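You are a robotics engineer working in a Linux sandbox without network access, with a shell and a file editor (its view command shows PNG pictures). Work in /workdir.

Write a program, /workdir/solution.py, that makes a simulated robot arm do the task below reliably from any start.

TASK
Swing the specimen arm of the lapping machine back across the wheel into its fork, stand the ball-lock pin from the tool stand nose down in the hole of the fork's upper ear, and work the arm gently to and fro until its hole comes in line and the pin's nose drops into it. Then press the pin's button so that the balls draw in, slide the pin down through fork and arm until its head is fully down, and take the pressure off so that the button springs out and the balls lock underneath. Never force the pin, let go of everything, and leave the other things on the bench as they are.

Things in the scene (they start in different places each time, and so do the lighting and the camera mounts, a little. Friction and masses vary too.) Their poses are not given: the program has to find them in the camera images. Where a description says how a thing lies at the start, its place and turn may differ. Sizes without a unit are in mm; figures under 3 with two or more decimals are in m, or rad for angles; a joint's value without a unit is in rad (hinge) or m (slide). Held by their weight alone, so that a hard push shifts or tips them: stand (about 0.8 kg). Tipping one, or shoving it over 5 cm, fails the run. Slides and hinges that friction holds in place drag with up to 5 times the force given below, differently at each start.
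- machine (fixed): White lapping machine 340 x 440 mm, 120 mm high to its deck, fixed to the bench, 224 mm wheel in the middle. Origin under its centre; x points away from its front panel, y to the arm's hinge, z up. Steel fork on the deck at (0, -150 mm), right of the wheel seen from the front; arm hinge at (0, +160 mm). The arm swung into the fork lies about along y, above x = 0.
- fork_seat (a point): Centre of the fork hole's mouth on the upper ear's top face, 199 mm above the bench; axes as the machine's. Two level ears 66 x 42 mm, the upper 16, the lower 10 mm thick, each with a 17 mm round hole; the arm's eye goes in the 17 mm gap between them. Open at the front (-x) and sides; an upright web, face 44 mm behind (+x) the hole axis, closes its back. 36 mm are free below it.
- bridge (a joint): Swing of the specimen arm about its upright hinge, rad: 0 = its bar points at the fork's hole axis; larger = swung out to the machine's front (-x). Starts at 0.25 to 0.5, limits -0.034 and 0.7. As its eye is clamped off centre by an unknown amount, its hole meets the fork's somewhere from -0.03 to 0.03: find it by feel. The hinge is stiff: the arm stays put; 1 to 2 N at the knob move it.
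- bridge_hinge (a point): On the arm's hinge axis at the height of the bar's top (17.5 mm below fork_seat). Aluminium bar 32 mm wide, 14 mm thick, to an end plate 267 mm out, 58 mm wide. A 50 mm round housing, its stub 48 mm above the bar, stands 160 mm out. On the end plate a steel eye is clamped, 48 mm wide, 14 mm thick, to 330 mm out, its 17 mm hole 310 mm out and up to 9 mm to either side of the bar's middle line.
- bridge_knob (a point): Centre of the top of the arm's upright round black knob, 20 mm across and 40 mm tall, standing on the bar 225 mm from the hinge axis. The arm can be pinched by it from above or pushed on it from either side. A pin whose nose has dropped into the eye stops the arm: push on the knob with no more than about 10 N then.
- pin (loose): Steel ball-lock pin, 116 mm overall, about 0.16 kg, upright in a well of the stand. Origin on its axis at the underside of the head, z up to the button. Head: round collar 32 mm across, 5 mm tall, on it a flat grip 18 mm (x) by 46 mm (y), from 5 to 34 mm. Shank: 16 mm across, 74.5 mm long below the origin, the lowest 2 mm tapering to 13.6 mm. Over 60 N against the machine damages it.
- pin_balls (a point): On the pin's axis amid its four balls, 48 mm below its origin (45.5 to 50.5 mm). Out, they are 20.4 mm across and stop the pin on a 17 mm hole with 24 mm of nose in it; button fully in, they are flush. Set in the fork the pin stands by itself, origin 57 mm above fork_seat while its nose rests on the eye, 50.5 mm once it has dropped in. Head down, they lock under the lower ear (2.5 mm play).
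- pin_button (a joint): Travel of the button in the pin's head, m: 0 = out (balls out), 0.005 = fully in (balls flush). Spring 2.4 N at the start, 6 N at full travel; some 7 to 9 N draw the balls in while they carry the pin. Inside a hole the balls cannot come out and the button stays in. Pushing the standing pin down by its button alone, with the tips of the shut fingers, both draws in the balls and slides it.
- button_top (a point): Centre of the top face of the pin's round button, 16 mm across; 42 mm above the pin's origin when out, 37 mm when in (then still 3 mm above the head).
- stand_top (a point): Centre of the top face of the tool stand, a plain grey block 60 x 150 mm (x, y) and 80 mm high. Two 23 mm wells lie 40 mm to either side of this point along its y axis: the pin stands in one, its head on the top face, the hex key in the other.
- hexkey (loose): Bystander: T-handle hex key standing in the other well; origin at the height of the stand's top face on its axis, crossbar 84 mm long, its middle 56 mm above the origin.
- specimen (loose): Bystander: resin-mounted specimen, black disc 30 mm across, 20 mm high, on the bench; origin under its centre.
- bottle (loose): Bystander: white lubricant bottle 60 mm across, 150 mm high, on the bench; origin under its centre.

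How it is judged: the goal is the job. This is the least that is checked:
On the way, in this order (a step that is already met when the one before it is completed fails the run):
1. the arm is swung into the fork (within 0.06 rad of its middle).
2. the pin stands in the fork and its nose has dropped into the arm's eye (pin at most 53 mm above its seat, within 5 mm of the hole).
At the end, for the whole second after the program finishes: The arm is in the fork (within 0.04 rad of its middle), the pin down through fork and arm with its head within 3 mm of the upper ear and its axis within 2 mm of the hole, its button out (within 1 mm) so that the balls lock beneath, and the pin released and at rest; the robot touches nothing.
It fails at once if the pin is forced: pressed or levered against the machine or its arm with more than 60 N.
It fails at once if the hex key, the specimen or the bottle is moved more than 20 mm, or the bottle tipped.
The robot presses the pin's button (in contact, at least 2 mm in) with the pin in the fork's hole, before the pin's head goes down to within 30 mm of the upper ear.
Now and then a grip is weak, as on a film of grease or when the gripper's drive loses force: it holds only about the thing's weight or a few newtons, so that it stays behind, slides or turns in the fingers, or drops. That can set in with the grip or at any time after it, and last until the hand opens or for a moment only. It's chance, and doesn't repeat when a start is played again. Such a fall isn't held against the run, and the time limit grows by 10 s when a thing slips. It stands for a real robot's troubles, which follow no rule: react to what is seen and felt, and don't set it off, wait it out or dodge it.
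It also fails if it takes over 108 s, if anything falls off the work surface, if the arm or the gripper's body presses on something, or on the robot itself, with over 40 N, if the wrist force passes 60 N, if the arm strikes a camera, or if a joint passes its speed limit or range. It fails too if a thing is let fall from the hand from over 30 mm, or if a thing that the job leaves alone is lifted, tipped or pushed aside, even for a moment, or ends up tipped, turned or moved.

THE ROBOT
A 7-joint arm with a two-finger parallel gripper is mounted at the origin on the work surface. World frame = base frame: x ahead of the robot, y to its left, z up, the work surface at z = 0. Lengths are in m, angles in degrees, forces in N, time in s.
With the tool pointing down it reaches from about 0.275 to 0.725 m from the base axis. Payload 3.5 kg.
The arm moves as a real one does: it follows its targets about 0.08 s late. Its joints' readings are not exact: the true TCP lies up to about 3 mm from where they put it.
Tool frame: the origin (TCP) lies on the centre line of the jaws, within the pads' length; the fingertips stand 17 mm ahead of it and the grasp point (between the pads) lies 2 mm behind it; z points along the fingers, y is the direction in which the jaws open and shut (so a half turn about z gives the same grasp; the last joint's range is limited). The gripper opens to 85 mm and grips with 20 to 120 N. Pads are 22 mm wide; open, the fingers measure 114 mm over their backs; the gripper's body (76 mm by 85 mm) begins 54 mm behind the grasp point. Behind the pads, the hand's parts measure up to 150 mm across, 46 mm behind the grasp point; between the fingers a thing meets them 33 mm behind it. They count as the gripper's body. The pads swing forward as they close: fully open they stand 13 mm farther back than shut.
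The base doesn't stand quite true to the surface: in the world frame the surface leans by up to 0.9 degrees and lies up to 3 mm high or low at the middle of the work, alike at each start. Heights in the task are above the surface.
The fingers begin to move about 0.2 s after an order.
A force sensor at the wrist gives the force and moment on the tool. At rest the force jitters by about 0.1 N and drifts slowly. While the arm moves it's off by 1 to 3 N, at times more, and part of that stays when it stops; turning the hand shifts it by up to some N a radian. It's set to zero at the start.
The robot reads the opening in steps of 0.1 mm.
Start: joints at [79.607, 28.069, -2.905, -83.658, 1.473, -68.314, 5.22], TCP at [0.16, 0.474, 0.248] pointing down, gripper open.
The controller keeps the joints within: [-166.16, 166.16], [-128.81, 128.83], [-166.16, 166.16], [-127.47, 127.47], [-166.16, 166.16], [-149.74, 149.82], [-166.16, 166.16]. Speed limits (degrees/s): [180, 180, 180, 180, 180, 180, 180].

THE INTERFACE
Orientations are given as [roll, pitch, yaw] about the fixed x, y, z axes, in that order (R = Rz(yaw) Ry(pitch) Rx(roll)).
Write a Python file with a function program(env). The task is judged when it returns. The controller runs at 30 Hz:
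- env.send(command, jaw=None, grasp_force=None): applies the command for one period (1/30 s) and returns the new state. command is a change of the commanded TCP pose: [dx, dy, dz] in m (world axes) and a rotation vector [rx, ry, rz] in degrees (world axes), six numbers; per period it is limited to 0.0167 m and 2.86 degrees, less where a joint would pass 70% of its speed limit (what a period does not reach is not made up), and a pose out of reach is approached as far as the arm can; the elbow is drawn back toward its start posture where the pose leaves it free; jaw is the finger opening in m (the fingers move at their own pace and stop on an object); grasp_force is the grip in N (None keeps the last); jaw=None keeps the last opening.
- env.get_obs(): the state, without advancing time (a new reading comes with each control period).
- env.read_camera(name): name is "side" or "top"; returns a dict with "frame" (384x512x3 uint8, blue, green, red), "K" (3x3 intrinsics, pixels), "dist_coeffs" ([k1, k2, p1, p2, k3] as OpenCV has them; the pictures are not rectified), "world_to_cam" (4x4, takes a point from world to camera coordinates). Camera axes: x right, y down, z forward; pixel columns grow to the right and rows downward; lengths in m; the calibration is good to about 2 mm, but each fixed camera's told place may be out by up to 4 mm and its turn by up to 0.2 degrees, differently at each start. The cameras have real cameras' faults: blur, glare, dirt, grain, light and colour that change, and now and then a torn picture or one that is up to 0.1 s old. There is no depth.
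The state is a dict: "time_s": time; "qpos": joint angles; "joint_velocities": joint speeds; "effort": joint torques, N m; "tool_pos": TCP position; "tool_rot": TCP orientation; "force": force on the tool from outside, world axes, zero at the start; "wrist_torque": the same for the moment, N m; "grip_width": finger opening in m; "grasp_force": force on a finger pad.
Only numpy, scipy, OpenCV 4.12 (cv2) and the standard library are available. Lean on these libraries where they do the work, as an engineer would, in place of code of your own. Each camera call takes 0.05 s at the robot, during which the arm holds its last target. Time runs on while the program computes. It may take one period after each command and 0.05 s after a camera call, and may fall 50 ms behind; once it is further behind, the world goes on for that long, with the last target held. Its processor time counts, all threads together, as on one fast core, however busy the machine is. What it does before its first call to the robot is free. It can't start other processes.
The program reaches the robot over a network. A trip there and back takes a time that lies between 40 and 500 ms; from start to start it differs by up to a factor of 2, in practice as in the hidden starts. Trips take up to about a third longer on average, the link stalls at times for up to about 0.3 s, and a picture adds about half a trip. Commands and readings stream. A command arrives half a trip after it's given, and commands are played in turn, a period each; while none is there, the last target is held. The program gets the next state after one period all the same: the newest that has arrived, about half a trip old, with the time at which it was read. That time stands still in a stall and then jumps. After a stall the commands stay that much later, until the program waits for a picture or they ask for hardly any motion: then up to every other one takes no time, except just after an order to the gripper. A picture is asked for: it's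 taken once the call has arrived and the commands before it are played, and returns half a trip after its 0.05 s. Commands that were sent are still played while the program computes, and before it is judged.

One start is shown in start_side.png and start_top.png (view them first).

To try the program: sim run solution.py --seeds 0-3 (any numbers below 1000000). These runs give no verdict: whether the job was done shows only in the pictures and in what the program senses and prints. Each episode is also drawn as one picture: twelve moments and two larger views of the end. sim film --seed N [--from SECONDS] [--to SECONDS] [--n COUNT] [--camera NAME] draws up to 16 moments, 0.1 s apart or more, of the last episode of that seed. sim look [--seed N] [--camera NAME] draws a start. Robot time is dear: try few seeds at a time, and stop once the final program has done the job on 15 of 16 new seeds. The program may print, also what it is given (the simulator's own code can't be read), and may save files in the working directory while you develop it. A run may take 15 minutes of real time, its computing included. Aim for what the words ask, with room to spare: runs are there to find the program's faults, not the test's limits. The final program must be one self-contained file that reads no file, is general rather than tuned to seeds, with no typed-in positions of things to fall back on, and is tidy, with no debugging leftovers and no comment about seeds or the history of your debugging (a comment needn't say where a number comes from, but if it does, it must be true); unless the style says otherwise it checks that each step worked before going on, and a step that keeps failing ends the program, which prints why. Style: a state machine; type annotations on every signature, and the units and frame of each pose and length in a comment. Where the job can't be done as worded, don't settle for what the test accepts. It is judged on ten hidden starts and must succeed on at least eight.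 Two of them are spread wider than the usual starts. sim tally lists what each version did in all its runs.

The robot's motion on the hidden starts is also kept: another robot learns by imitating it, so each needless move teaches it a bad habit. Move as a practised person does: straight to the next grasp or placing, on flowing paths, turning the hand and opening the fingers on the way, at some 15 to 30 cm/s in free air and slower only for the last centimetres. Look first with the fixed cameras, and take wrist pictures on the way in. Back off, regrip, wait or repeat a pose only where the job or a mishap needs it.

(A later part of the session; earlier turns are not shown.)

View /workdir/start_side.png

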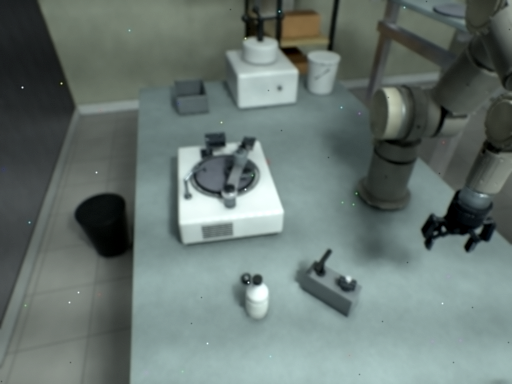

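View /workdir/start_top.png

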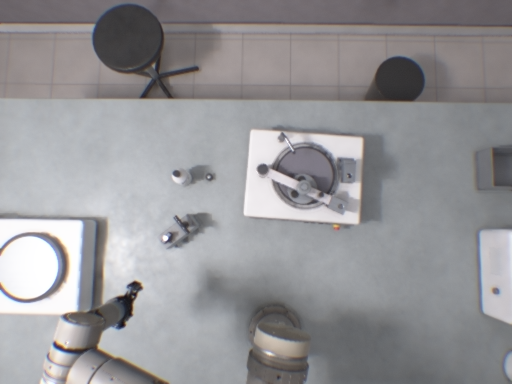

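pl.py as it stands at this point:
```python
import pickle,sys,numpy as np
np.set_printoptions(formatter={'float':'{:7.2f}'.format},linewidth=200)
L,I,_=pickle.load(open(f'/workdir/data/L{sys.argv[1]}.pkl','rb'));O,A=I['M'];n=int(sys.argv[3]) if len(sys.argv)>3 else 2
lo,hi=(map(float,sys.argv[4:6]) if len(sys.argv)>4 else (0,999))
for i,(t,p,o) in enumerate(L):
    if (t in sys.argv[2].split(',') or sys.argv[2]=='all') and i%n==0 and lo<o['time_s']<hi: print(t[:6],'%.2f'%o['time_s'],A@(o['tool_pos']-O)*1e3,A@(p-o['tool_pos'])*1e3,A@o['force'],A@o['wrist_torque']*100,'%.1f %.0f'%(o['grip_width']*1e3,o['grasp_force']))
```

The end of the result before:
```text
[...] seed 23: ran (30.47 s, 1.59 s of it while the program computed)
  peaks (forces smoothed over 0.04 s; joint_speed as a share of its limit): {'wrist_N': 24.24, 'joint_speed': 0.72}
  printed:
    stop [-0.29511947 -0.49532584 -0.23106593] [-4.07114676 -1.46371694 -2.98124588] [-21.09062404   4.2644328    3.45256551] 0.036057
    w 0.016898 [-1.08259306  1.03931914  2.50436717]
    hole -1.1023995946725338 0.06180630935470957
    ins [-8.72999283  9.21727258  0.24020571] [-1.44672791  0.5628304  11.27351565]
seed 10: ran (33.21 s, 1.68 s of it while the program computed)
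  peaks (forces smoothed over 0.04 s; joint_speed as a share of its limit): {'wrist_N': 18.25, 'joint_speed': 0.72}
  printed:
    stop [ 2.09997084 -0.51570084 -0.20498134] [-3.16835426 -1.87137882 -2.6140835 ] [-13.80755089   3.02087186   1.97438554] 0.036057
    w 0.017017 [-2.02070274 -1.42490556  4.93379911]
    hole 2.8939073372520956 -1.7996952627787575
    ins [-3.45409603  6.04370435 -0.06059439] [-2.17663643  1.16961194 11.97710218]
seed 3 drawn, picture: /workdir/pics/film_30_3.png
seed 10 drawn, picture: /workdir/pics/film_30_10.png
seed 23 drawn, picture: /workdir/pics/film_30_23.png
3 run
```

```bash
cd /workdir; cat > kin.py <<'E'
import pickle,numpy as np,glob
from scipy.spatial.transform import Rotation as R
from scipy.optimize import least_squares
np.set_printoptions(precision=4,suppress=True,linewidth=200)
O=[l[2] for s in (3,10,23) for l in pickle.load(open(f'data/L{s}.pkl','rb'))[0]]+[l[3] for l in pickle.load(open(sorted(glob.glob('data/e1_*'))[0],'rb'))]
q=np.radians([o['qpos'] for o in O]);P=np.array([o['tool_pos'] for o in O]);Rt=R.from_euler('xyz',[o['tool_rot'] for o in O],degrees=True)
Rs=[R.identity(len(q))]
for i,(a,s) in enumerate(zip('zyzyzyz',[1,1,1,-1,1,-1,1])):Rs.append(Rs[-1]*R.from_euler(a,s*q[:,i:i+1]))
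print((Rs[-1].inv()*Rt).as_matrix().std(0))
A=np.concatenate([Rs[i].as_matrix() for i in (0,3,5,7)],2).reshape(-1,12);x,*_=np.linalg.lstsq(A,P.ravel(),rcond=None);print(x.reshape(-1,3),np.abs(A@x-P.ravel()).max())
for i in np.argsort(-q[:,3])[:200:12]:print(np.degrees(q[i]).round(1),P[i],np.hypot(*P[i,:2]))
E
python3 kin.py; python3 pl.py 3 swing,stop,pinch,tx,ins,rel,pk,sweep,back 3
```

View /workdir/pics/film_30_3.png

```text
[[0. 0. 0.]
 [0. 0. 0.]
 [0. 0. 0.]]
[[-0.0094  0.0246  0.1621]
 [-0.0304 -0.0908  0.448 ]
 [ 0.0421  0.0291  0.3497]
 [ 0.0168 -0.0141  0.1607]] 0.03575037732778635
[ -30.8   54.4   38.5  -17.   -33.8 -111.1 -103.4] [ 0.6099 -0.3358  0.3172] 0.6962810967070558
[ -35.    53.6   50.5  -21.   -41.9 -111.2 -101.8] [ 0.6173 -0.3392  0.3088] 0.7043491732394654
[ -14.    55.1   32.2  -22.8  -27.8 -104.2  -85. ] [ 0.6912 -0.1465  0.2821] 0.7065168340846238
[ -14.    55.    30.5  -24.3  -26.2 -102.8  -84.9] [ 0.6908 -0.1468  0.2767] 0.7062356680900789
[ -24.6   48.6   10.   -26.    -8.4 -105.3 -104. ] [ 0.5782 -0.2998  0.3531] 0.6512369361627195
[ -36.1   51.    49.4  -27.   -39.7 -108.9  -99.2] [ 0.6159 -0.3334  0.3148] 0.7003377766744793
[ -35.7   51.8   44.7  -27.7  -36.1 -106.3  -99.9] [ 0.615  -0.3411  0.2999] 0.7032844232841182
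[ -32.1   51.    62.6  -28.6  -48.8 -112.2  -88.5] [ 0.6601 -0.2436  0.3215] 0.7036696010222969
[ -32.    50.6   62.   -29.3  -48.1 -111.9  -87.9] [ 0.66   -0.2405  0.3223] 0.7024691979971779
[ -30.8   51.2   52.8  -30.   -41.7 -107.7  -89.9] [ 0.6572 -0.2553  0.3032] 0.7050363390005179
[-13.5  57.1  24.7 -30.1 -21.3 -95.2 -84.7] [ 0.6954 -0.1468  0.2223] 0.7107011260984741
[-13.4  57.   24.1 -30.3 -20.9 -95.  -84.8] [ 0.6953 -0.1467  0.2224] 0.710588295766312
[-13.7  56.9  25.3 -30.4 -21.8 -95.2 -84.5] [ 0.6953 -0.1468  0.2222] 0.7106564545619031
[ -35.9   50.7   43.9  -30.6  -34.7 -104.7  -98.8] [ 0.616  -0.335   0.2991] 0.7012040389277101
[ -35.9   50.6   43.9  -30.8  -34.6 -104.6  -98.7] [ 0.616  -0.3348  0.2992] 0.7010640897538694
[ -21.3   44.3    6.   -30.9   -5.  -104.4 -102.2] [ 0.5676 -0.2657  0.3771] 0.6267018669485902
[ -36.    50.5   43.7  -31.1  -34.4 -104.4  -98.6] [ 0.6158 -0.3344  0.2992] 0.7007631582116706
swing 6.36 [ -63.36  -55.33  226.88] [   3.36   -1.52   -8.38] [   0.04    1.21   -1.64] [  -1.80    1.94    1.15] 36.1 0
swing 6.45 [ -62.57  -55.66  220.75] [  10.55   -3.33   -2.25] [   0.35   -0.61   -0.59] [  -1.61   -1.03    0.08] 36.1 0
swing 6.54 [ -62.03  -55.50  218.51] [  21.74   -5.97   -0.01] [  -0.88    0.18   -0.39] [   1.08    5.54    0.95] 36.1 0
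swing 6.64 [ -57.51  -57.02  218.58] [  29.09   -6.28   -0.08] [  -0.51    1.17    0.08] [  -0.65    6.70    1.60] 36.1 0
swing 6.75 [ -46.35  -59.84  218.55] [  29.86   -4.65   -0.05] [  -1.57    2.54    3.77] [  31.57   70.41   -2.05] 36.1 2
swing 6.84 [ -34.70  -61.70  218.25] [  28.67   -3.32    0.25] [  -3.14    2.52    0.28] [  42.30   65.82   -1.78] 36.1 2
swing 6.93 [ -24.07  -62.90  217.96] [  24.24   -2.18    0.54] [  -2.83    2.04    1.09] [  52.37   70.50   -3.76] 36.1 2
swing 7.05 [ -10.50  -64.08  217.88] [  14.25   -0.98    0.62] [  -1.87    1.21    2.54] [  25.09   63.81   -1.56] 36.1 2
swing 7.16 [  -1.62  -64.85  217.85] [   7.45   -0.18    0.65] [  -2.62    0.87    1.47] [  23.80   59.83   -1.74] 36.1 1
swing 7.24 [   1.72  -65.09  217.85] [   5.31    0.07    0.65] [  -2.44    0.31    0.41] [  10.28   65.26   -0.37] 36.1 2
swing 7.32 [   3.60  -65.18  217.89] [   4.08    0.17    0.61] [  -3.89   -0.79   -1.50] [ -10.57   64.84    0.39] 36.1 2
stop 7.46 [   5.92  -65.23  218.06] [   2.26    0.21    0.44] [  -3.91   -1.49   -3.32] [ -29.88   63.81    4.19] 36.1 2
stop 7.53 [   6.77  -65.15  218.25] [   1.91    0.14    0.25] [  -2.81   -1.92   -3.37] [ -31.90   61.13    2.72] 36.1 2
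stop 7.66 [   7.50  -65.10  218.40] [   1.68    0.09    0.10] [  -3.59   -1.96   -3.33] [ -32.16   63.82    3.25] 36.1 2
stop 7.76 [   8.14  -65.06  218.51] [   1.54    0.05   -0.01] [  -3.70   -1.70   -3.14] [ -31.64   64.51    3.49] 36.1 2
stop 7.86 [   8.79  -65.02  218.62] [   1.39    0.01   -0.12] [  -3.69   -1.90   -3.31] [ -30.76   64.45    3.46] 36.1 2
stop 7.92 [   9.13  -65.04  218.60] [   1.54    0.03   -0.10] [  -3.61   -1.64   -1.70] [ -28.45   65.44    2.62] 36.1 2
stop 8.04 [   9.84  -65.06  218.59] [   1.34    0.05   -0.09] [  -3.49   -1.53   -1.27] [ -29.65   67.26    3.06] 36.1 2
stop 8.15 [  10.37  -65.07  218.58] [   1.31    0.06   -0.08] [  -3.62   -1.80   -1.16] [ -32.32   66.93    3.73] 36.1 2
stop 8.25 [  10.87  -65.09  218.58] [   1.31    0.08   -0.08] [  -3.72   -1.72   -1.18] [ -33.78   68.87    3.36] 36.1 2
stop 8.35 [  11.36  -65.10  218.57] [   1.32    0.09   -0.07] [  -3.37   -2.10   -0.67] [ -36.11   66.62    4.20] 36.1 2
stop 8.46 [  11.90  -65.11  218.57] [   1.28    0.10   -0.07] [  -3.63   -2.17   -0.54] [ -39.21   67.88    3.41] 36.1 2
stop 8.56 [  12.40  -65.12  218.56] [   1.28    0.11   -0.06] [  -3.36   -2.16   -0.79] [ -42.55   69.15    4.66] 36.1 2
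stop 8.64 [  12.82  -65.12  218.56] [   1.36    0.11   -0.06] [  -3.64   -1.98   -0.53] [ -46.18   68.79    4.11] 36.1 2
stop 8.75 [  13.35  -65.13  218.56] [   1.33    0.11   -0.06] [  -3.70   -2.00   -0.33] [ -46.33   70.04    4.80] 36.1 2
stop 8.85 [  13.86  -65.13  218.56] [   1.32    0.12   -0.06] [  -3.66   -2.29   -0.11] [ -49.19   68.26    5.79] 36.1 2
stop 8.92 [  14.18  -65.13  218.55] [   1.50    0.12   -0.05] [  -3.63   -2.56   -0.01] [ -52.26   70.05    4.63] 36.1 2
stop 9.06 [  14.78  -65.14  218.54] [   1.40    0.13   -0.04] [  -4.11   -2.42    0.50] [ -56.68   86.20    5.87] 36.1 2
stop 9.14 [  14.82  -65.15  218.51] [   1.86    0.14   -0.01] [  -5.61   -2.47    1.68] [ -50.98  115.79    5.76] 36.1 3
stop 9.26 [  14.87  -65.17  218.47] [   1.98    0.16    0.03] [  -7.79   -1.94    3.10] [ -42.64  157.11    3.50] 36.1 4
stop 9.36 [  14.91  -65.18  218.44] [   1.94    0.17    0.06] [  -9.50   -1.56    4.14] [ -33.46  192.82    5.08] 36.1 4
stop 9.46 [  14.94  -65.19  218.40] [   1.90    0.18    0.10] [ -10.83   -1.27    5.37] [ -26.13  222.43    3.49] 36.1 5
stop 9.56 [  14.96  -65.20  218.38] [   1.89    0.19    0.12] [ -11.42   -0.99    6.74] [ -15.86  237.72    2.82] 36.1 6
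stop 9.65 [  14.97  -65.22  218.36] [   1.88    0.21    0.14] [ -12.08   -0.53    7.58] [  -9.71  252.07    1.94] 36.1 6
stop 9.76 [  14.99  -65.22  218.33] [   1.86    0.21    0.17] [ -12.77   -0.07    9.18] [  -2.54  272.17   -0.20] 36.1 6
pinch 13.45 [-107.30  393.96  109.21] [  -0.33   -0.94   -4.21] [  -0.13   -0.25   -0.11] [  -0.69    1.64    1.52] 40.0 0
pinch 13.54 [-107.37  393.70  106.95] [  -0.26   -0.68   -1.95] [  -0.64   -0.07   -1.18] [  -0.48   -0.77    0.52] 40.0 0
pinch 13.65 [-107.93  393.01  105.25] [   0.30    0.01   -0.25] [   0.44    0.07   -0.62] [   0.23    0.05    1.30] 40.0 0
pinch 13.74 [-108.47  392.36  104.83] [   0.84    0.67    0.17] [  -0.46   -0.51   -0.09] [  -1.46    0.87   -0.57] 40.0 0
pinch 13.85 [-108.12  392.64  104.93] [   0.49    0.38    0.07] [  -0.28   -0.59   -0.49] [  -1.15    0.93    0.76] 30.5 0
pinch 13.94 [-107.68  393.01  105.11] [   0.04    0.01   -0.11] [  -4.03   -0.09   20.57] [  31.74   53.73   -0.44] 17.1 50
pinch 14.04 [-107.34  393.38  105.22] [  -0.29   -0.36   -0.22] [  -0.45    0.59    1.54] [  10.46   -2.70    0.20] 17.0 59
pinch 14.16 [-107.34  393.38  105.20] [  -0.29   -0.35   -0.20] [  -0.51    0.41    4.02] [   6.53    8.64    1.02] 17.0 59
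pinch 14.26 [-107.34  393.37  105.20] [  -0.30   -0.35   -0.20] [  -0.34    0.58    4.24] [  10.29    6.37   -0.04] 17.0 59
pinch 14.36 [-107.34  393.36  105.19] [  -0.29   -0.34   -0.19] [  -0.13    0.76    4.83] [  15.95    0.55   -1.39] 17.0 59
tx 18.56 [ -43.13 -148.74  294.39] [   4.26   -1.26   -2.89] [   0.47    0.27   -2.40] [   1.02   -0.06    0.66] 17.0 59
tx 18.64 [ -41.54 -148.86  292.57] [   3.08   -1.14   -1.07] [   0.29    0.20   -2.06] [  -0.31   -2.09   -0.48] 17.0 59
tx 18.76 [ -40.75 -149.15  291.12] [   2.68   -0.85    0.38] [  -0.41    0.07   -2.49] [   1.24   -1.22    0.53] 17.0 59
tx 18.85 [ -39.99 -149.46  290.98] [   2.32   -0.54    0.52] [  -0.36    0.02   -2.05] [  -1.08   -0.12    0.26] 17.0 59
tx 18.93 [ -39.23 -149.76  290.95] [   1.96   -0.24    0.55] [  -0.02   -0.20   -1.81] [  -1.06   -0.96    1.00] 17.0 59
tx 19.04 [ -38.63 -149.91  290.58] [   1.76   -0.09    0.92] [  -0.07   -0.11   -2.14] [  -0.26   -0.23    1.37] 17.0 59
tx 19.14 [ -38.07 -149.97  290.39] [   1.60   -0.03    1.11] [  -0.17   -0.13   -2.66] [  -0.17    0.46    0.49] 17.0 59
tx 19.26 [ -37.32 -150.14  291.06] [   1.25    0.14    0.44] [  -0.37   -0.31   -1.48] [   0.06    0.47   -0.43] 17.0 59
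tx 19.36 [ -36.80 -150.20  291.46] [   1.13    0.20    0.04] [  -0.31   -0.54   -1.62] [   0.27    0.41    1.25] 17.0 59
tx 19.45 [ -36.48 -150.16  291.63] [   1.21    0.16   -0.13] [  -0.39   -0.23   -1.86] [  -0.06    0.25    0.70] 17.0 59
tx 19.56 [ -36.00 -150.17  291.75] [   1.13    0.17   -0.25] [   0.15   -0.22   -2.08] [   0.03    1.68    0.30] 17.0 59
tx 19.66 [ -35.59 -150.17  291.82] [   1.12    0.17   -0.32] [  -0.13   -0.40   -1.88] [  -0.29    0.79    0.29] 17.0 59
tx 19.73 [ -35.31 -150.18  291.86] [   1.24    0.18   -0.36] [  -0.03   -0.22   -1.79] [  -1.62    0.53   -2.36] 17.0 59
tx 19.86 [ -35.01 -150.09  291.71] [   1.35    0.09   -0.21] [   0.17   -0.12   -1.94] [  -1.34    1.31   -0.84] 17.0 59
tx 19.94 [ -34.86 -150.02  291.55] [   1.60    0.02   -0.05] [  -0.22    0.04   -1.68] [   1.25    1.38    1.39] 17.0 59
tx 20.05 [ -34.46 -150.01  291.54] [   1.59    0.01   -0.04] [  -0.22    0.23   -1.77] [   1.27   -0.54    0.63] 17.0 59
tx 20.16 [ -34.06 -149.99  291.52] [   1.60   -0.01   -0.02] [  -0.29   -0.08   -2.16] [   1.13   -0.37    0.74] 17.0 59
tx 20.26 [ -33.72 -149.97  291.48] [   1.65   -0.03    0.02] [  -0.38   -0.36   -2.03] [  -1.02    0.18    0.47] 17.0 59
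tx 20.36 [ -33.39 -149.95  291.42] [   1.72   -0.05    0.08] [  -0.72    0.10   -2.07] [  -0.14   -0.32    1.08] 17.0 59
tx 20.44 [ -33.12 -149.92  291.37] [   1.85   -0.08    0.13] [  -0.59   -0.01   -2.25] [  -0.79    1.09   -0.08] 17.0 59
tx 20.55 [ -32.78 -149.89  291.30] [   1.91   -0.11    0.20] [  -0.24   -0.18   -2.09] [   0.53    0.59    1.26] 17.0 59
tx 20.66 [ -32.46 -149.85  291.20] [   2.00   -0.15    0.30] [  -0.26   -0.27   -2.27] [  -1.37    0.88    0.04] 17.0 59
tx 20.75 [ -32.21 -149.80  291.11] [   2.14   -0.20    0.39] [  -0.54   -0.33   -1.97] [  -2.19    1.69    0.27] 17.0 59
tx 20.85 [ -31.93 -149.75  291.01] [   2.26   -0.25    0.49] [  -0.29   -0.29   -2.12] [  -1.09   -0.36    0.09] 17.0 59
tx 20.92 [ -31.76 -149.72  290.93] [   2.50   -0.28    0.57] [  -0.11   -0.04   -2.04] [  -1.72    0.45   -0.06] 17.0 59
tx 21.05 [ -30.97 -149.85  291.21] [   2.11   -0.15    0.29] [  -0.85    0.01   -2.27] [   0.60   19.55    0.40] 17.0 59
tx 21.14 [ -30.81 -149.90  291.24] [   2.21   -0.10    0.26] [  -1.59    0.24   -1.93] [   6.89   45.14    0.77] 17.0 59
tx 21.25 [ -30.59 -149.95  291.23] [   1.99   -0.05    0.27] [  -3.13    0.17   -1.73] [   9.25   82.91    1.96] 17.0 59
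tx 21.35 [ -30.37 -149.99  291.24] [   1.77   -0.01    0.26] [  -4.50    0.38   -1.56] [  13.64  124.89   -0.30] 17.0 59
ins 27.64 [  -0.96 -149.99  302.46] [   0.09    0.33   -1.26] [  -0.04   -0.37   -2.40] [  -0.74    0.37    0.12] 16.9 59
ins 27.76 [  -1.01 -150.05  301.79] [   0.14    0.38   -0.89] [  -0.08   -0.57   -2.22] [   0.37    0.79   -0.26] 16.9 59
ins 27.83 [  -1.05 -150.10  301.52] [   0.18    0.44   -0.92] [  -0.08   -0.59   -2.26] [  -1.60   -0.66    0.08] 16.9 59
ins 27.96 [  -0.98 -149.94  301.11] [   0.11    0.27   -0.81] [  -0.05   -0.67   -2.02] [  -0.07    2.33    0.21] 16.9 59
ins 28.05 [  -0.92 -149.78  300.79] [   0.05    0.11   -0.79] [  -0.26   -0.48   -2.03] [  -0.35    1.15   -0.46] 16.9 59
ins 28.15 [  -0.91 -149.70  300.46] [   0.04    0.03   -0.76] [  -0.05   -0.34   -2.35] [  -1.67    0.04    0.31] 16.9 59
ins 28.26 [  -0.90 -149.66  300.12] [   0.03   -0.01   -0.72] [  -0.13   -0.57   -2.28] [  -1.11    0.46   -0.06] 16.9 59
ins 28.35 [  -0.90 -149.64  299.83] [   0.03   -0.02   -0.73] [  -0.02   -0.42   -1.80] [  -1.00    1.16    0.63] 16.9 59
ins 28.45 [  -0.89 -149.63  299.53] [   0.02   -0.03   -0.73] [   0.25   -0.07   -2.24] [  -0.97    0.78    0.97] 16.9 59
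ins 28.56 [  -0.90 -149.63  299.20] [   0.03   -0.04   -0.70] [   0.14   -0.14   -2.18] [  -1.94    0.23    0.67] 16.9 59
ins 28.65 [  -0.89 -149.63  298.93] [   0.02   -0.04   -0.73] [   0.18   -0.25   -2.31] [  -2.24   -0.31    0.58] 16.9 59
ins 28.75 [  -0.90 -149.63  298.62] [   0.03   -0.03   -0.72] [   0.38   -0.05   -2.14] [  -1.40   -0.49    0.31] 16.9 59
ins 28.84 [  -0.90 -149.63  298.35] [   0.02   -0.04   -0.75] [   0.10    0.06   -2.26] [  -0.85    0.89    1.35] 16.9 59
ins 28.93 [  -0.90 -149.63  298.07] [   0.03   -0.04   -0.77] [   0.06   -0.05   -2.29] [   0.65    0.55    0.31] 16.9 59
ins 29.05 [  -0.89 -149.62  297.72] [   0.02   -0.04   -0.72] [   0.19   -0.08   -2.07] [  -1.30    0.38   -1.29] 16.9 59
ins 29.13 [  -0.90 -149.63  297.47] [   0.03   -0.04   -0.77] [  -0.04    0.01   -2.07] [  -0.81    0.08    0.24] 16.9 59
ins 29.23 [  -0.90 -149.63  297.20] [   0.03   -0.04   -0.80] [  -0.02    0.07   -2.20] [  -0.63    0.07   -0.14] 16.9 59
ins 29.33 [  -0.90 -149.62  296.87] [   0.02   -0.04   -0.77] [  -0.20   -0.32   -1.69] [  -0.56    0.50    0.84] 16.9 59
ins 29.43 [  -0.90 -149.62  296.57] [   0.02   -0.04   -0.77] [   0.19    0.09   -1.70] [  -1.12   -0.35    0.30] 16.9 59
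ins 29.56 [  -0.90 -149.63  296.19] [   0.03   -0.04   -0.69] [   0.19   -0.00   -1.90] [  -0.28   -0.77   -0.96] 16.9 59
ins 29.66 [  -0.90 -149.63  295.89] [   0.03   -0.04   -0.69] [   0.22    0.03   -2.02] [   0.30   -0.63    0.55] 16.9 59
ins 29.74 [  -0.90 -149.63  295.65] [   0.02   -0.03   -0.75] [   0.36    0.13   -1.86] [  -0.21   -0.13   -0.19] 16.9 59
ins 29.84 [  -0.90 -149.63  295.35] [   0.03   -0.03   -0.75] [   0.13    0.05   -1.73] [   0.44    0.43   -0.83] 16.9 59
ins 29.94 [  -0.90 -149.63  295.04] [   0.03   -0.04   -1.21] [   0.44   -0.06   -1.42] [   0.05    0.17    1.62] 16.9 59
ins 30.06 [  -0.90 -149.63  294.70] [   0.03   -0.03   -1.86] [   0.36    0.19   -1.50] [  -1.07   -0.32   -1.22] 16.9 59
ins 30.16 [  -0.83 -149.66  294.29] [  -0.04   -0.00   -2.45] [   0.04   -0.42   -1.22] [  -1.09   -0.60    0.25] 16.9 59
ins 30.25 [  -0.86 -149.64  293.32] [  -0.02   -0.02   -2.49] [  -0.18   -0.11   -1.63] [   0.27    0.47    1.33] 16.9 59
ins 30.34 [  -0.94 -149.60  292.29] [   0.07   -0.06   -2.46] [   0.03   -0.50   -2.04] [  -0.87    0.25    0.90] 16.9 59
ins 30.44 [  -0.91 -149.62  291.31] [   0.04   -0.05   -2.47] [   0.52   -0.60   -2.01] [  -1.86    0.08    0.11] 16.9 59
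ins 30.56 [  -0.90 -149.63  290.18] [   0.03   -0.04   -2.35] [   0.02   -0.54   -2.27] [  -1.54    1.10    0.30] 16.9 59
ins 30.66 [  -0.90 -149.63  289.18] [   0.03   -0.04   -2.35] [   0.04   -0.44   -1.81] [  -1.03    0.68   -0.06] 16.9 59
ins 30.76 [  -0.90 -149.62  288.18] [   0.03   -0.04   -2.35] [  -0.04   -0.31   -1.85] [  -0.90   -0.18    0.70] 16.9 59
ins 30.86 [  -0.90 -149.63  287.19] [   0.03   -0.04   -2.35] [   0.03    0.18   -1.53] [  -0.15    0.35    0.43] 16.9 59
ins 30.95 [  -0.89 -149.62  286.27] [   0.02   -0.04   -1.84] [  -0.10   -0.03   -1.51] [  -0.81    0.53   -0.65] 16.9 59
ins 31.02 [  -0.90 -149.62  285.52] [   0.02   -0.04   -1.29] [   0.03    0.14   -1.70] [   0.48    0.58    0.54] 16.9 59
ins 31.15 [  -0.96 -149.59  284.38] [   0.09   -0.08   -0.34] [   0.24   -0.25   -1.97] [   0.36    0.06   -1.40] 16.9 59
ins 31.25 [  -0.93 -149.61  284.22] [   0.06   -0.05   -0.39] [   0.04   -0.08   -1.91] [  -1.71    0.72    0.31] 16.9 59
ins 31.34 [  -0.84 -149.65  284.17] [  -0.03   -0.01   -0.53] [   0.28   -0.16   -2.00] [   1.06   -0.73    0.24] 16.9 59
ins 31.44 [  -0.87 -149.64  283.94] [   0.00   -0.03   -0.51] [   0.34   -0.23   -1.97] [  -0.82   -0.29    0.94] 16.9 59
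ins 31.56 [  -0.89 -149.63  283.67] [   0.02   -0.03   -0.44] [   0.06    0.02   -2.12] [   1.34    0.13    1.12] 16.9 59
ins 31.66 [  -0.89 -149.63  283.47] [   0.02   -0.03   -0.44] [  -0.00   -0.13   -1.79] [  -0.60   -0.52    1.31] 16.9 59
ins 31.74 [  -0.89 -149.63  283.30] [   0.02   -0.04   -0.46] [   0.20   -0.25   -1.91] [  -0.31    0.87    1.70] 16.9 59
ins 31.85 [  -0.89 -149.64  283.04] [   0.02   -0.03   -0.41] [   0.07   -0.32   -2.19] [  -0.24   -0.86    0.15] 16.9 59
ins 31.95 [  -0.91 -149.62  282.81] [   0.04   -0.04   -0.38] [   0.22   -0.23   -2.01] [   0.08    0.31   -1.26] 16.9 59
ins 32.05 [  -0.89 -149.63  282.65] [   0.02   -0.04   -0.41] [   0.20   -0.00   -2.05] [  -2.10    0.33   -0.76] 16.9 59
ins 32.16 [  -0.90 -149.63  282.43] [   0.03   -0.03   -0.40] [   0.16   -0.13   -2.04] [   0.16    0.61    0.70] 16.9 59
ins 32.26 [  -0.90 -149.63  282.22] [   0.03   -0.03   -0.39] [   0.19   -0.03   -2.24] [  -0.62    0.91    1.32] 16.9 59
ins 32.34 [  -0.90 -149.63  282.06] [   0.03   -0.04   -0.43] [  -0.10   -0.21   -2.25] [  -1.02   -0.13    0.03] 16.9 59
ins 32.45 [  -0.90 -149.63  281.84] [   0.03   -0.03   -0.41] [  -0.19   -0.29   -2.08] [  -0.80    0.41    0.47] 16.9 59
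ins 32.55 [  -0.90 -149.63  281.64] [   0.03   -0.03   -0.41] [  -0.40   -0.34   -2.29] [  -0.60   -0.07    1.35] 16.9 59
ins 32.66 [  -0.90 -149.63  281.42] [   0.03   -0.03   -0.39] [  -0.23   -0.33   -2.02] [  -0.85    0.16    0.13] 16.9 59
ins 32.74 [  -0.90 -149.63  281.26] [   0.03   -0.04   -0.43] [  -0.24   -0.32   -1.94] [  -0.92    0.59    0.36] 16.9 59
ins 32.83 [  -0.88 -149.66  281.15] [   0.01   -0.00   -0.52] [  -0.31   -0.11   -0.81] [   2.18    2.51   -1.42] 16.9 59
ins 32.93 [  -0.86 -149.71  281.13] [  -0.01    0.04   -0.63] [  -0.25   -0.03    0.48] [   6.88    7.71    0.05] 16.9 59
ins 33.02 [  -0.82 -149.77  281.10] [  -0.05    0.10   -0.60] [  -0.70    0.33    2.49] [  14.95   15.30    0.27] 16.9 60
ins 33.16 [  -0.78 -149.83  281.06] [  -0.09    0.16   -0.56] [  -0.75    0.76    5.51] [  24.37   22.48    0.05] 16.9 60
rel 33.26 [  -0.79 -149.84  281.05] [  -0.08    0.17   -0.55] [  -0.79    0.90    6.05] [  26.92   24.50    1.72] 16.9 60
rel 33.34 [  -0.78 -149.83  281.05] [  -0.09    0.17   -0.55] [  -0.78    0.97    5.99] [  27.35   23.66    0.31] 16.9 60
rel 33.46 [  -0.78 -149.83  281.04] [  -0.09    0.17   -0.54] [  -0.74    0.88    5.96] [  27.21   22.16   -0.00] 16.9 60
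rel 33.56 [  -0.79 -149.84  281.04] [  -0.08    0.17   -0.54] [  -0.74    0.89    6.09] [  28.34   22.59   -1.13] 16.9 60
rel 33.65 [  -0.81 -149.56  280.29] [  -0.06   -0.10    0.21] [   0.25    0.46   -0.25] [   0.21    0.04   -0.25] 29.0 0
pk 35.45 [   7.13  -64.93  221.15] [  -0.35    0.03   -2.65] [  -0.31    0.01   -0.47] [  -0.60    0.41    0.33] 40.0 0
pk 35.52 [   7.07  -64.91  219.83] [  -0.29    0.02   -1.33] [  -0.39    0.05   -0.41] [  -1.22    0.87    1.26] 40.0 0
pk 35.66 [   6.87  -64.88  218.80] [  -0.10   -0.02   -0.30] [   0.39   -0.40   -0.14] [  -0.66    0.21   -0.58] 40.0 0
pk 35.76 [   6.69  -64.87  218.72] [   0.08   -0.03   -0.22] [   0.43   -0.47   -0.25] [  -0.52   -1.10    0.19] 34.2 0
pk 35.86 [   6.67  -64.85  218.54] [   0.11   -0.05   -0.04] [   3.35    0.26    5.50] [  10.05  -28.89   -1.02] 19.3 12
pk 35.96 [   6.62  -64.83  218.62] [   0.15   -0.07   -0.12] [   0.26    0.29    2.87] [   8.86   -4.77    0.73] 19.2 23
sweep 36.02 [   6.62  -64.83  218.60] [  -0.04   -0.07   -0.10] [   0.79    0.22    4.57] [   9.13  -14.47   -0.22] 19.2 23
sweep 36.16 [   6.61  -64.83  218.59] [  -0.34   -0.07   -0.09] [   1.48    0.30    6.44] [   9.23  -27.75   -0.30] 19.2 23
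sweep 36.24 [   6.61  -64.83  218.59] [  -0.63   -0.07   -0.09] [   1.72    0.30    5.46] [   7.89  -32.30   -1.00] 19.2 23
sweep 36.33 [   6.61  -64.83  218.61] [  -0.93   -0.07   -0.11] [   1.67    0.30    4.56] [   8.49  -32.53   -0.40] 19.2 23
sweep 36.44 [   6.59  -64.84  218.61] [  -1.22   -0.06   -0.11] [   2.09    0.09    3.48] [   3.57  -41.56    0.28] 19.2 23
sweep 36.55 [   6.58  -64.83  218.62] [  -1.51   -0.07   -0.12] [   2.87    0.12    2.16] [   3.68  -55.73   -0.06] 19.2 22
sweep 36.64 [   6.56  -64.83  218.63] [  -1.78   -0.07   -0.13] [   3.33    0.25    1.93] [   6.67  -65.46   -1.50] 19.2 22
sweep 36.75 [   6.03  -64.86  218.59] [  -1.56   -0.04   -0.09] [   3.45    0.76    5.95] [  21.25  -69.68   -5.40] 19.2 23
sweep 36.85 [   5.86  -64.87  218.57] [  -1.68   -0.03   -0.07] [   3.79    1.03    7.82] [  24.16  -77.87   -4.89] 19.2 23
sweep 36.95 [   5.67  -64.88  218.56] [  -1.79   -0.02   -0.06] [   3.85    1.28    9.54] [  32.59  -76.02   -5.93] 19.2 23
sweep 36.95 [   5.67  -64.88  218.56] [  -1.99   -0.02   -0.06] [   3.85    1.28    9.54] [  32.59  -76.02   -5.93] 19.2 23
sweep 37.15 [   5.28  -64.88  218.55] [  -1.60   -0.02   -0.05] [   4.46    1.41   10.46] [  32.86  -80.29  -10.03] 19.2 23
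sweep 37.26 [   5.18  -64.89  218.55] [  -1.80   -0.01   -0.05] [   4.42    1.53   10.41] [  31.99  -81.22  -10.56] 19.2 23
sweep 37.35 [   5.04  -64.89  218.55] [  -1.97   -0.01   -0.05] [   4.44    1.60   10.81] [  32.46  -81.29  -11.82] 19.2 23
sweep 37.45 [   4.86  -64.90  218.56] [  -2.08   -0.00   -0.06] [   4.67    1.36   10.39] [  31.35  -82.62  -11.97] 19.2 23
sweep 37.54 [   4.67  -64.90  218.54] [  -2.19    0.00   -0.04] [   4.55    1.75   11.56] [  36.87  -81.87  -12.90] 19.2 23
sweep 37.65 [   4.38  -64.91  218.55] [  -2.20    0.01   -0.05] [   4.99    1.27   10.52] [  31.72  -85.59  -17.11] 19.2 23
sweep 37.72 [   4.15  -64.92  218.55] [  -2.28    0.02   -0.05] [   4.44    1.06   10.23] [  30.20  -85.41  -15.88] 19.2 23
sweep 37.83 [   3.84  -64.93  218.56] [  -2.26    0.03   -0.06] [   4.53    1.13   10.02] [  31.27  -86.86  -17.03] 19.2 23
sweep 37.93 [   3.55  -64.93  218.56] [  -2.27    0.03   -0.06] [   4.58    1.60    9.81] [  30.42  -88.49  -21.65] 19.2 23
sweep 38.06 [   3.20  -64.93  218.56] [  -2.22    0.03   -0.06] [   4.35    1.34   10.04] [  28.57  -89.06  -21.78] 19.2 23
sweep 38.16 [   2.91  -64.94  218.56] [  -2.23    0.04   -0.06] [   4.44    1.19    9.82] [  28.44  -90.81  -22.80] 19.2 23
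sweep 38.25 [   2.65  -64.94  218.56] [  -2.27    0.04   -0.06] [   4.58    0.93   10.00] [  28.08  -91.84  -25.74] 19.2 23
sweep 38.35 [   2.34  -64.94  218.56] [  -2.26    0.04   -0.06] [   4.57    1.07    9.65] [  28.07  -93.29  -26.44] 19.2 23
sweep 38.44 [   2.07  -64.95  218.56] [  -2.29    0.05   -0.06] [   4.57    0.96    9.58] [  28.58  -91.88  -28.17] 19.2 23
sweep 38.54 [   1.77  -64.95  218.56] [  -2.29    0.05   -0.06] [   4.87    0.60    9.77] [  27.51  -92.61  -29.27] 19.2 23
sweep 38.66 [   1.44  -64.95  218.56] [  -2.27    0.06   -0.06] [   5.04    0.77    9.80] [  25.94  -94.34  -32.61] 19.2 23
sweep 38.75 [   1.19  -64.97  218.57] [  -2.31    0.07   -0.07] [   5.02    1.07    9.30] [  27.15  -98.30  -35.27] 19.2 23
sweep 38.85 [   0.91  -64.96  218.56] [  -2.33    0.07   -0.06] [   5.20    0.91    9.38] [  26.18  -98.52  -36.65] 19.2 23
sweep 38.95 [   0.59  -64.97  218.56] [  -2.31    0.07   -0.06] [   4.75    1.15    9.66] [  28.67  -96.30  -38.18] 19.2 23
sweep 39.04 [   0.09  -65.01  218.55] [  -2.11    0.11   -0.05] [   4.67    1.02   10.80] [  27.60  -91.44  -34.66] 19.2 23
sweep 39.16 [   0.00  -65.00  218.57] [  -2.32    0.10   -0.07] [   5.35    0.68    9.39] [  21.38  -98.13  -36.51] 19.2 23
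sweep 39.25 [  -0.30  -65.01  218.56] [  -2.32    0.11   -0.06] [   5.36    1.01    9.71] [  23.00 -101.66  -38.52] 19.2 23
sweep 39.35 [  -0.55  -65.01  218.57] [  -2.37    0.11   -0.07] [   5.57    0.92    9.28] [  23.91 -105.21  -40.31] 19.2 23
sweep 39.45 [  -0.87  -65.04  218.56] [  -2.36    0.14   -0.06] [   5.61    0.85    8.72] [  20.54 -105.76  -37.79] 19.2 23
sweep 39.52 [  -1.00  -65.04  218.57] [  -2.52    0.14   -0.07] [   5.84    0.95    8.86] [  20.36 -117.54  -36.88] 19.2 23
sweep 39.65 [  -1.05  -65.03  218.57] [  -2.77    0.13   -0.07] [   7.10    0.68    7.96] [  10.04 -137.07  -36.35] 19.2 23
sweep 39.76 [  -1.09  -65.03  218.58] [  -3.03    0.13   -0.08] [   8.08    0.09    7.20] [   4.38 -157.81  -38.02] 19.2 23
sweep 39.84 [  -1.13  -65.07  218.58] [  -3.29    0.17   -0.08] [   8.80   -0.23    6.08] [  -3.00 -177.37  -33.95] 19.2 23
sweep 39.94 [  -1.16  -65.06  218.59] [  -3.56    0.16   -0.09] [   9.78   -0.55    5.45] [  -7.01 -193.84  -33.40] 19.2 23
sweep 40.06 [  -1.22  -65.06  218.60] [  -3.80    0.16   -0.10] [  10.94   -0.87    4.51] [ -12.50 -217.14  -33.44] 19.2 23
sweep 40.14 [  -1.25  -65.06  218.60] [  -4.07    0.16   -0.10] [  11.87   -1.11    3.87] [ -16.88 -231.69  -33.73] 19.2 23
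sweep 40.25 [  -1.30  -65.08  218.61] [  -4.13    0.18   -0.11] [  12.83   -1.57    2.76] [ -28.85 -254.37  -30.20] 19.2 23
sweep 40.36 [  -1.34  -65.08  218.61] [  -4.08    0.18   -0.11] [  13.84   -1.94    1.87] [ -31.65 -274.61  -31.51] 19.2 23
sweep 40.43 [  -1.37  -65.08  218.61] [  -4.05    0.18   -0.11] [  14.73   -2.12    1.19] [ -36.40 -289.44  -32.05] 19.2 23
sweep 40.52 [  -1.39  -65.08  218.62] [  -4.03    0.18   -0.12] [  15.17   -2.43    0.86] [ -39.67 -298.36  -31.83] 19.2 23
back 40.64 [  -1.40  -65.08  218.62] [  -3.82    0.18   -0.12] [  15.52   -2.50    0.40] [ -43.91 -304.90  -30.64] 19.2 23
back 40.76 [  -1.41  -65.09  218.62] [  -3.51    0.19   -0.12] [  15.60   -2.81   -0.24] [ -48.73 -310.79  -27.87] 19.2 23
back 40.85 [  -1.41  -65.09  218.63] [  -3.21    0.19   -0.13] [  15.79   -2.77   -0.42] [ -50.75 -311.83  -28.73] 19.2 23
back 40.94 [  -1.41  -65.09  218.63] [  -2.91    0.19   -0.13] [  15.83   -2.78   -0.39] [ -50.45 -312.79  -28.80] 19.2 23
back 41.06 [  -1.42  -65.09  218.62] [  -2.61    0.19   -0.12] [  15.76   -2.86   -0.34] [ -51.64 -312.80  -28.09] 19.2 23
back 41.10 [  -1.41  -65.09  218.62] [  -2.31    0.19   -0.12] [  15.82   -2.86   -0.35] [ -49.65 -313.67  -28.27] 19.2 23
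back 41.26 [  -1.38  -65.09  218.65] [  -2.04    0.19   -0.15] [  13.55   -2.65   -3.41] [ -46.38 -268.81  -27.92] 19.2 22
back 41.33 [  -1.38  -65.09  218.65] [  -1.74    0.19   -0.15] [  13.17   -2.42   -3.09] [ -41.78 -259.41  -27.95] 19.2 22
back 41.45 [  -1.35  -65.10  218.64] [  -1.47    0.20   -0.14] [  11.89   -2.02   -1.82] [ -32.01 -234.22  -28.36] 19.2 22
back 41.55 [  -1.33  -65.10  218.64] [  -1.19    0.20   -0.14] [  10.91   -1.31   -1.18] [ -24.97 -215.68  -28.25] 19.2 22
back 41.65 [  -1.32  -65.10  218.62] [  -0.90    0.20   -0.12] [   9.96   -0.91   -0.40] [ -18.01 -197.98  -26.66] 19.2 22
back 41.73 [  -1.31  -65.11  218.62] [  -0.62    0.21   -0.12] [   9.15   -0.92    0.10] [ -10.45 -184.59  -28.11] 19.2 22
back 41.85 [  -1.29  -65.11  218.61] [  -0.33    0.21   -0.11] [   8.00   -0.47    1.21] [  -3.66 -160.89  -26.67] 19.2 22
back 41.92 [  -1.27  -65.12  218.61] [  -0.05    0.22   -0.11] [   7.35   -0.15    1.80] [   1.77 -149.69  -27.11] 19.2 22
back 42.03 [  -1.23  -65.12  218.61] [   0.21    0.22   -0.11] [   6.29    0.34    2.52] [   9.56 -130.06  -28.87] 19.2 23
back 42.16 [  -1.21  -65.11  218.60] [   0.48    0.21   -0.10] [   5.22    0.56    3.24] [  18.29 -108.47  -27.08] 19.2 23
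back 42.26 [  -1.18  -65.13  218.59] [   0.76    0.23   -0.09] [   4.19    0.71    3.74] [  22.74  -92.11  -25.75] 19.2 23
back 42.36 [  -1.16  -65.12  218.59] [   0.74    0.22   -0.09] [   3.96    0.72    3.46] [  20.77  -88.05  -26.59] 19.2 23
back 42.45 [  -1.10  -65.11  218.58] [   0.68    0.21   -0.08] [   2.49   -0.89    4.52] [ -17.15  -54.22  -27.22] 19.2 23
back 42.56 [  -1.05  -65.10  218.58] [   0.63    0.20   -0.08] [   1.33   -1.37    5.85] [ -29.07  -34.62  -28.10] 19.2 23
back 42.66 [  -1.05  -65.09  218.57] [   0.63    0.19   -0.07] [   1.38   -1.30    5.92] [ -28.24  -35.06  -26.38] 19.2 23
```

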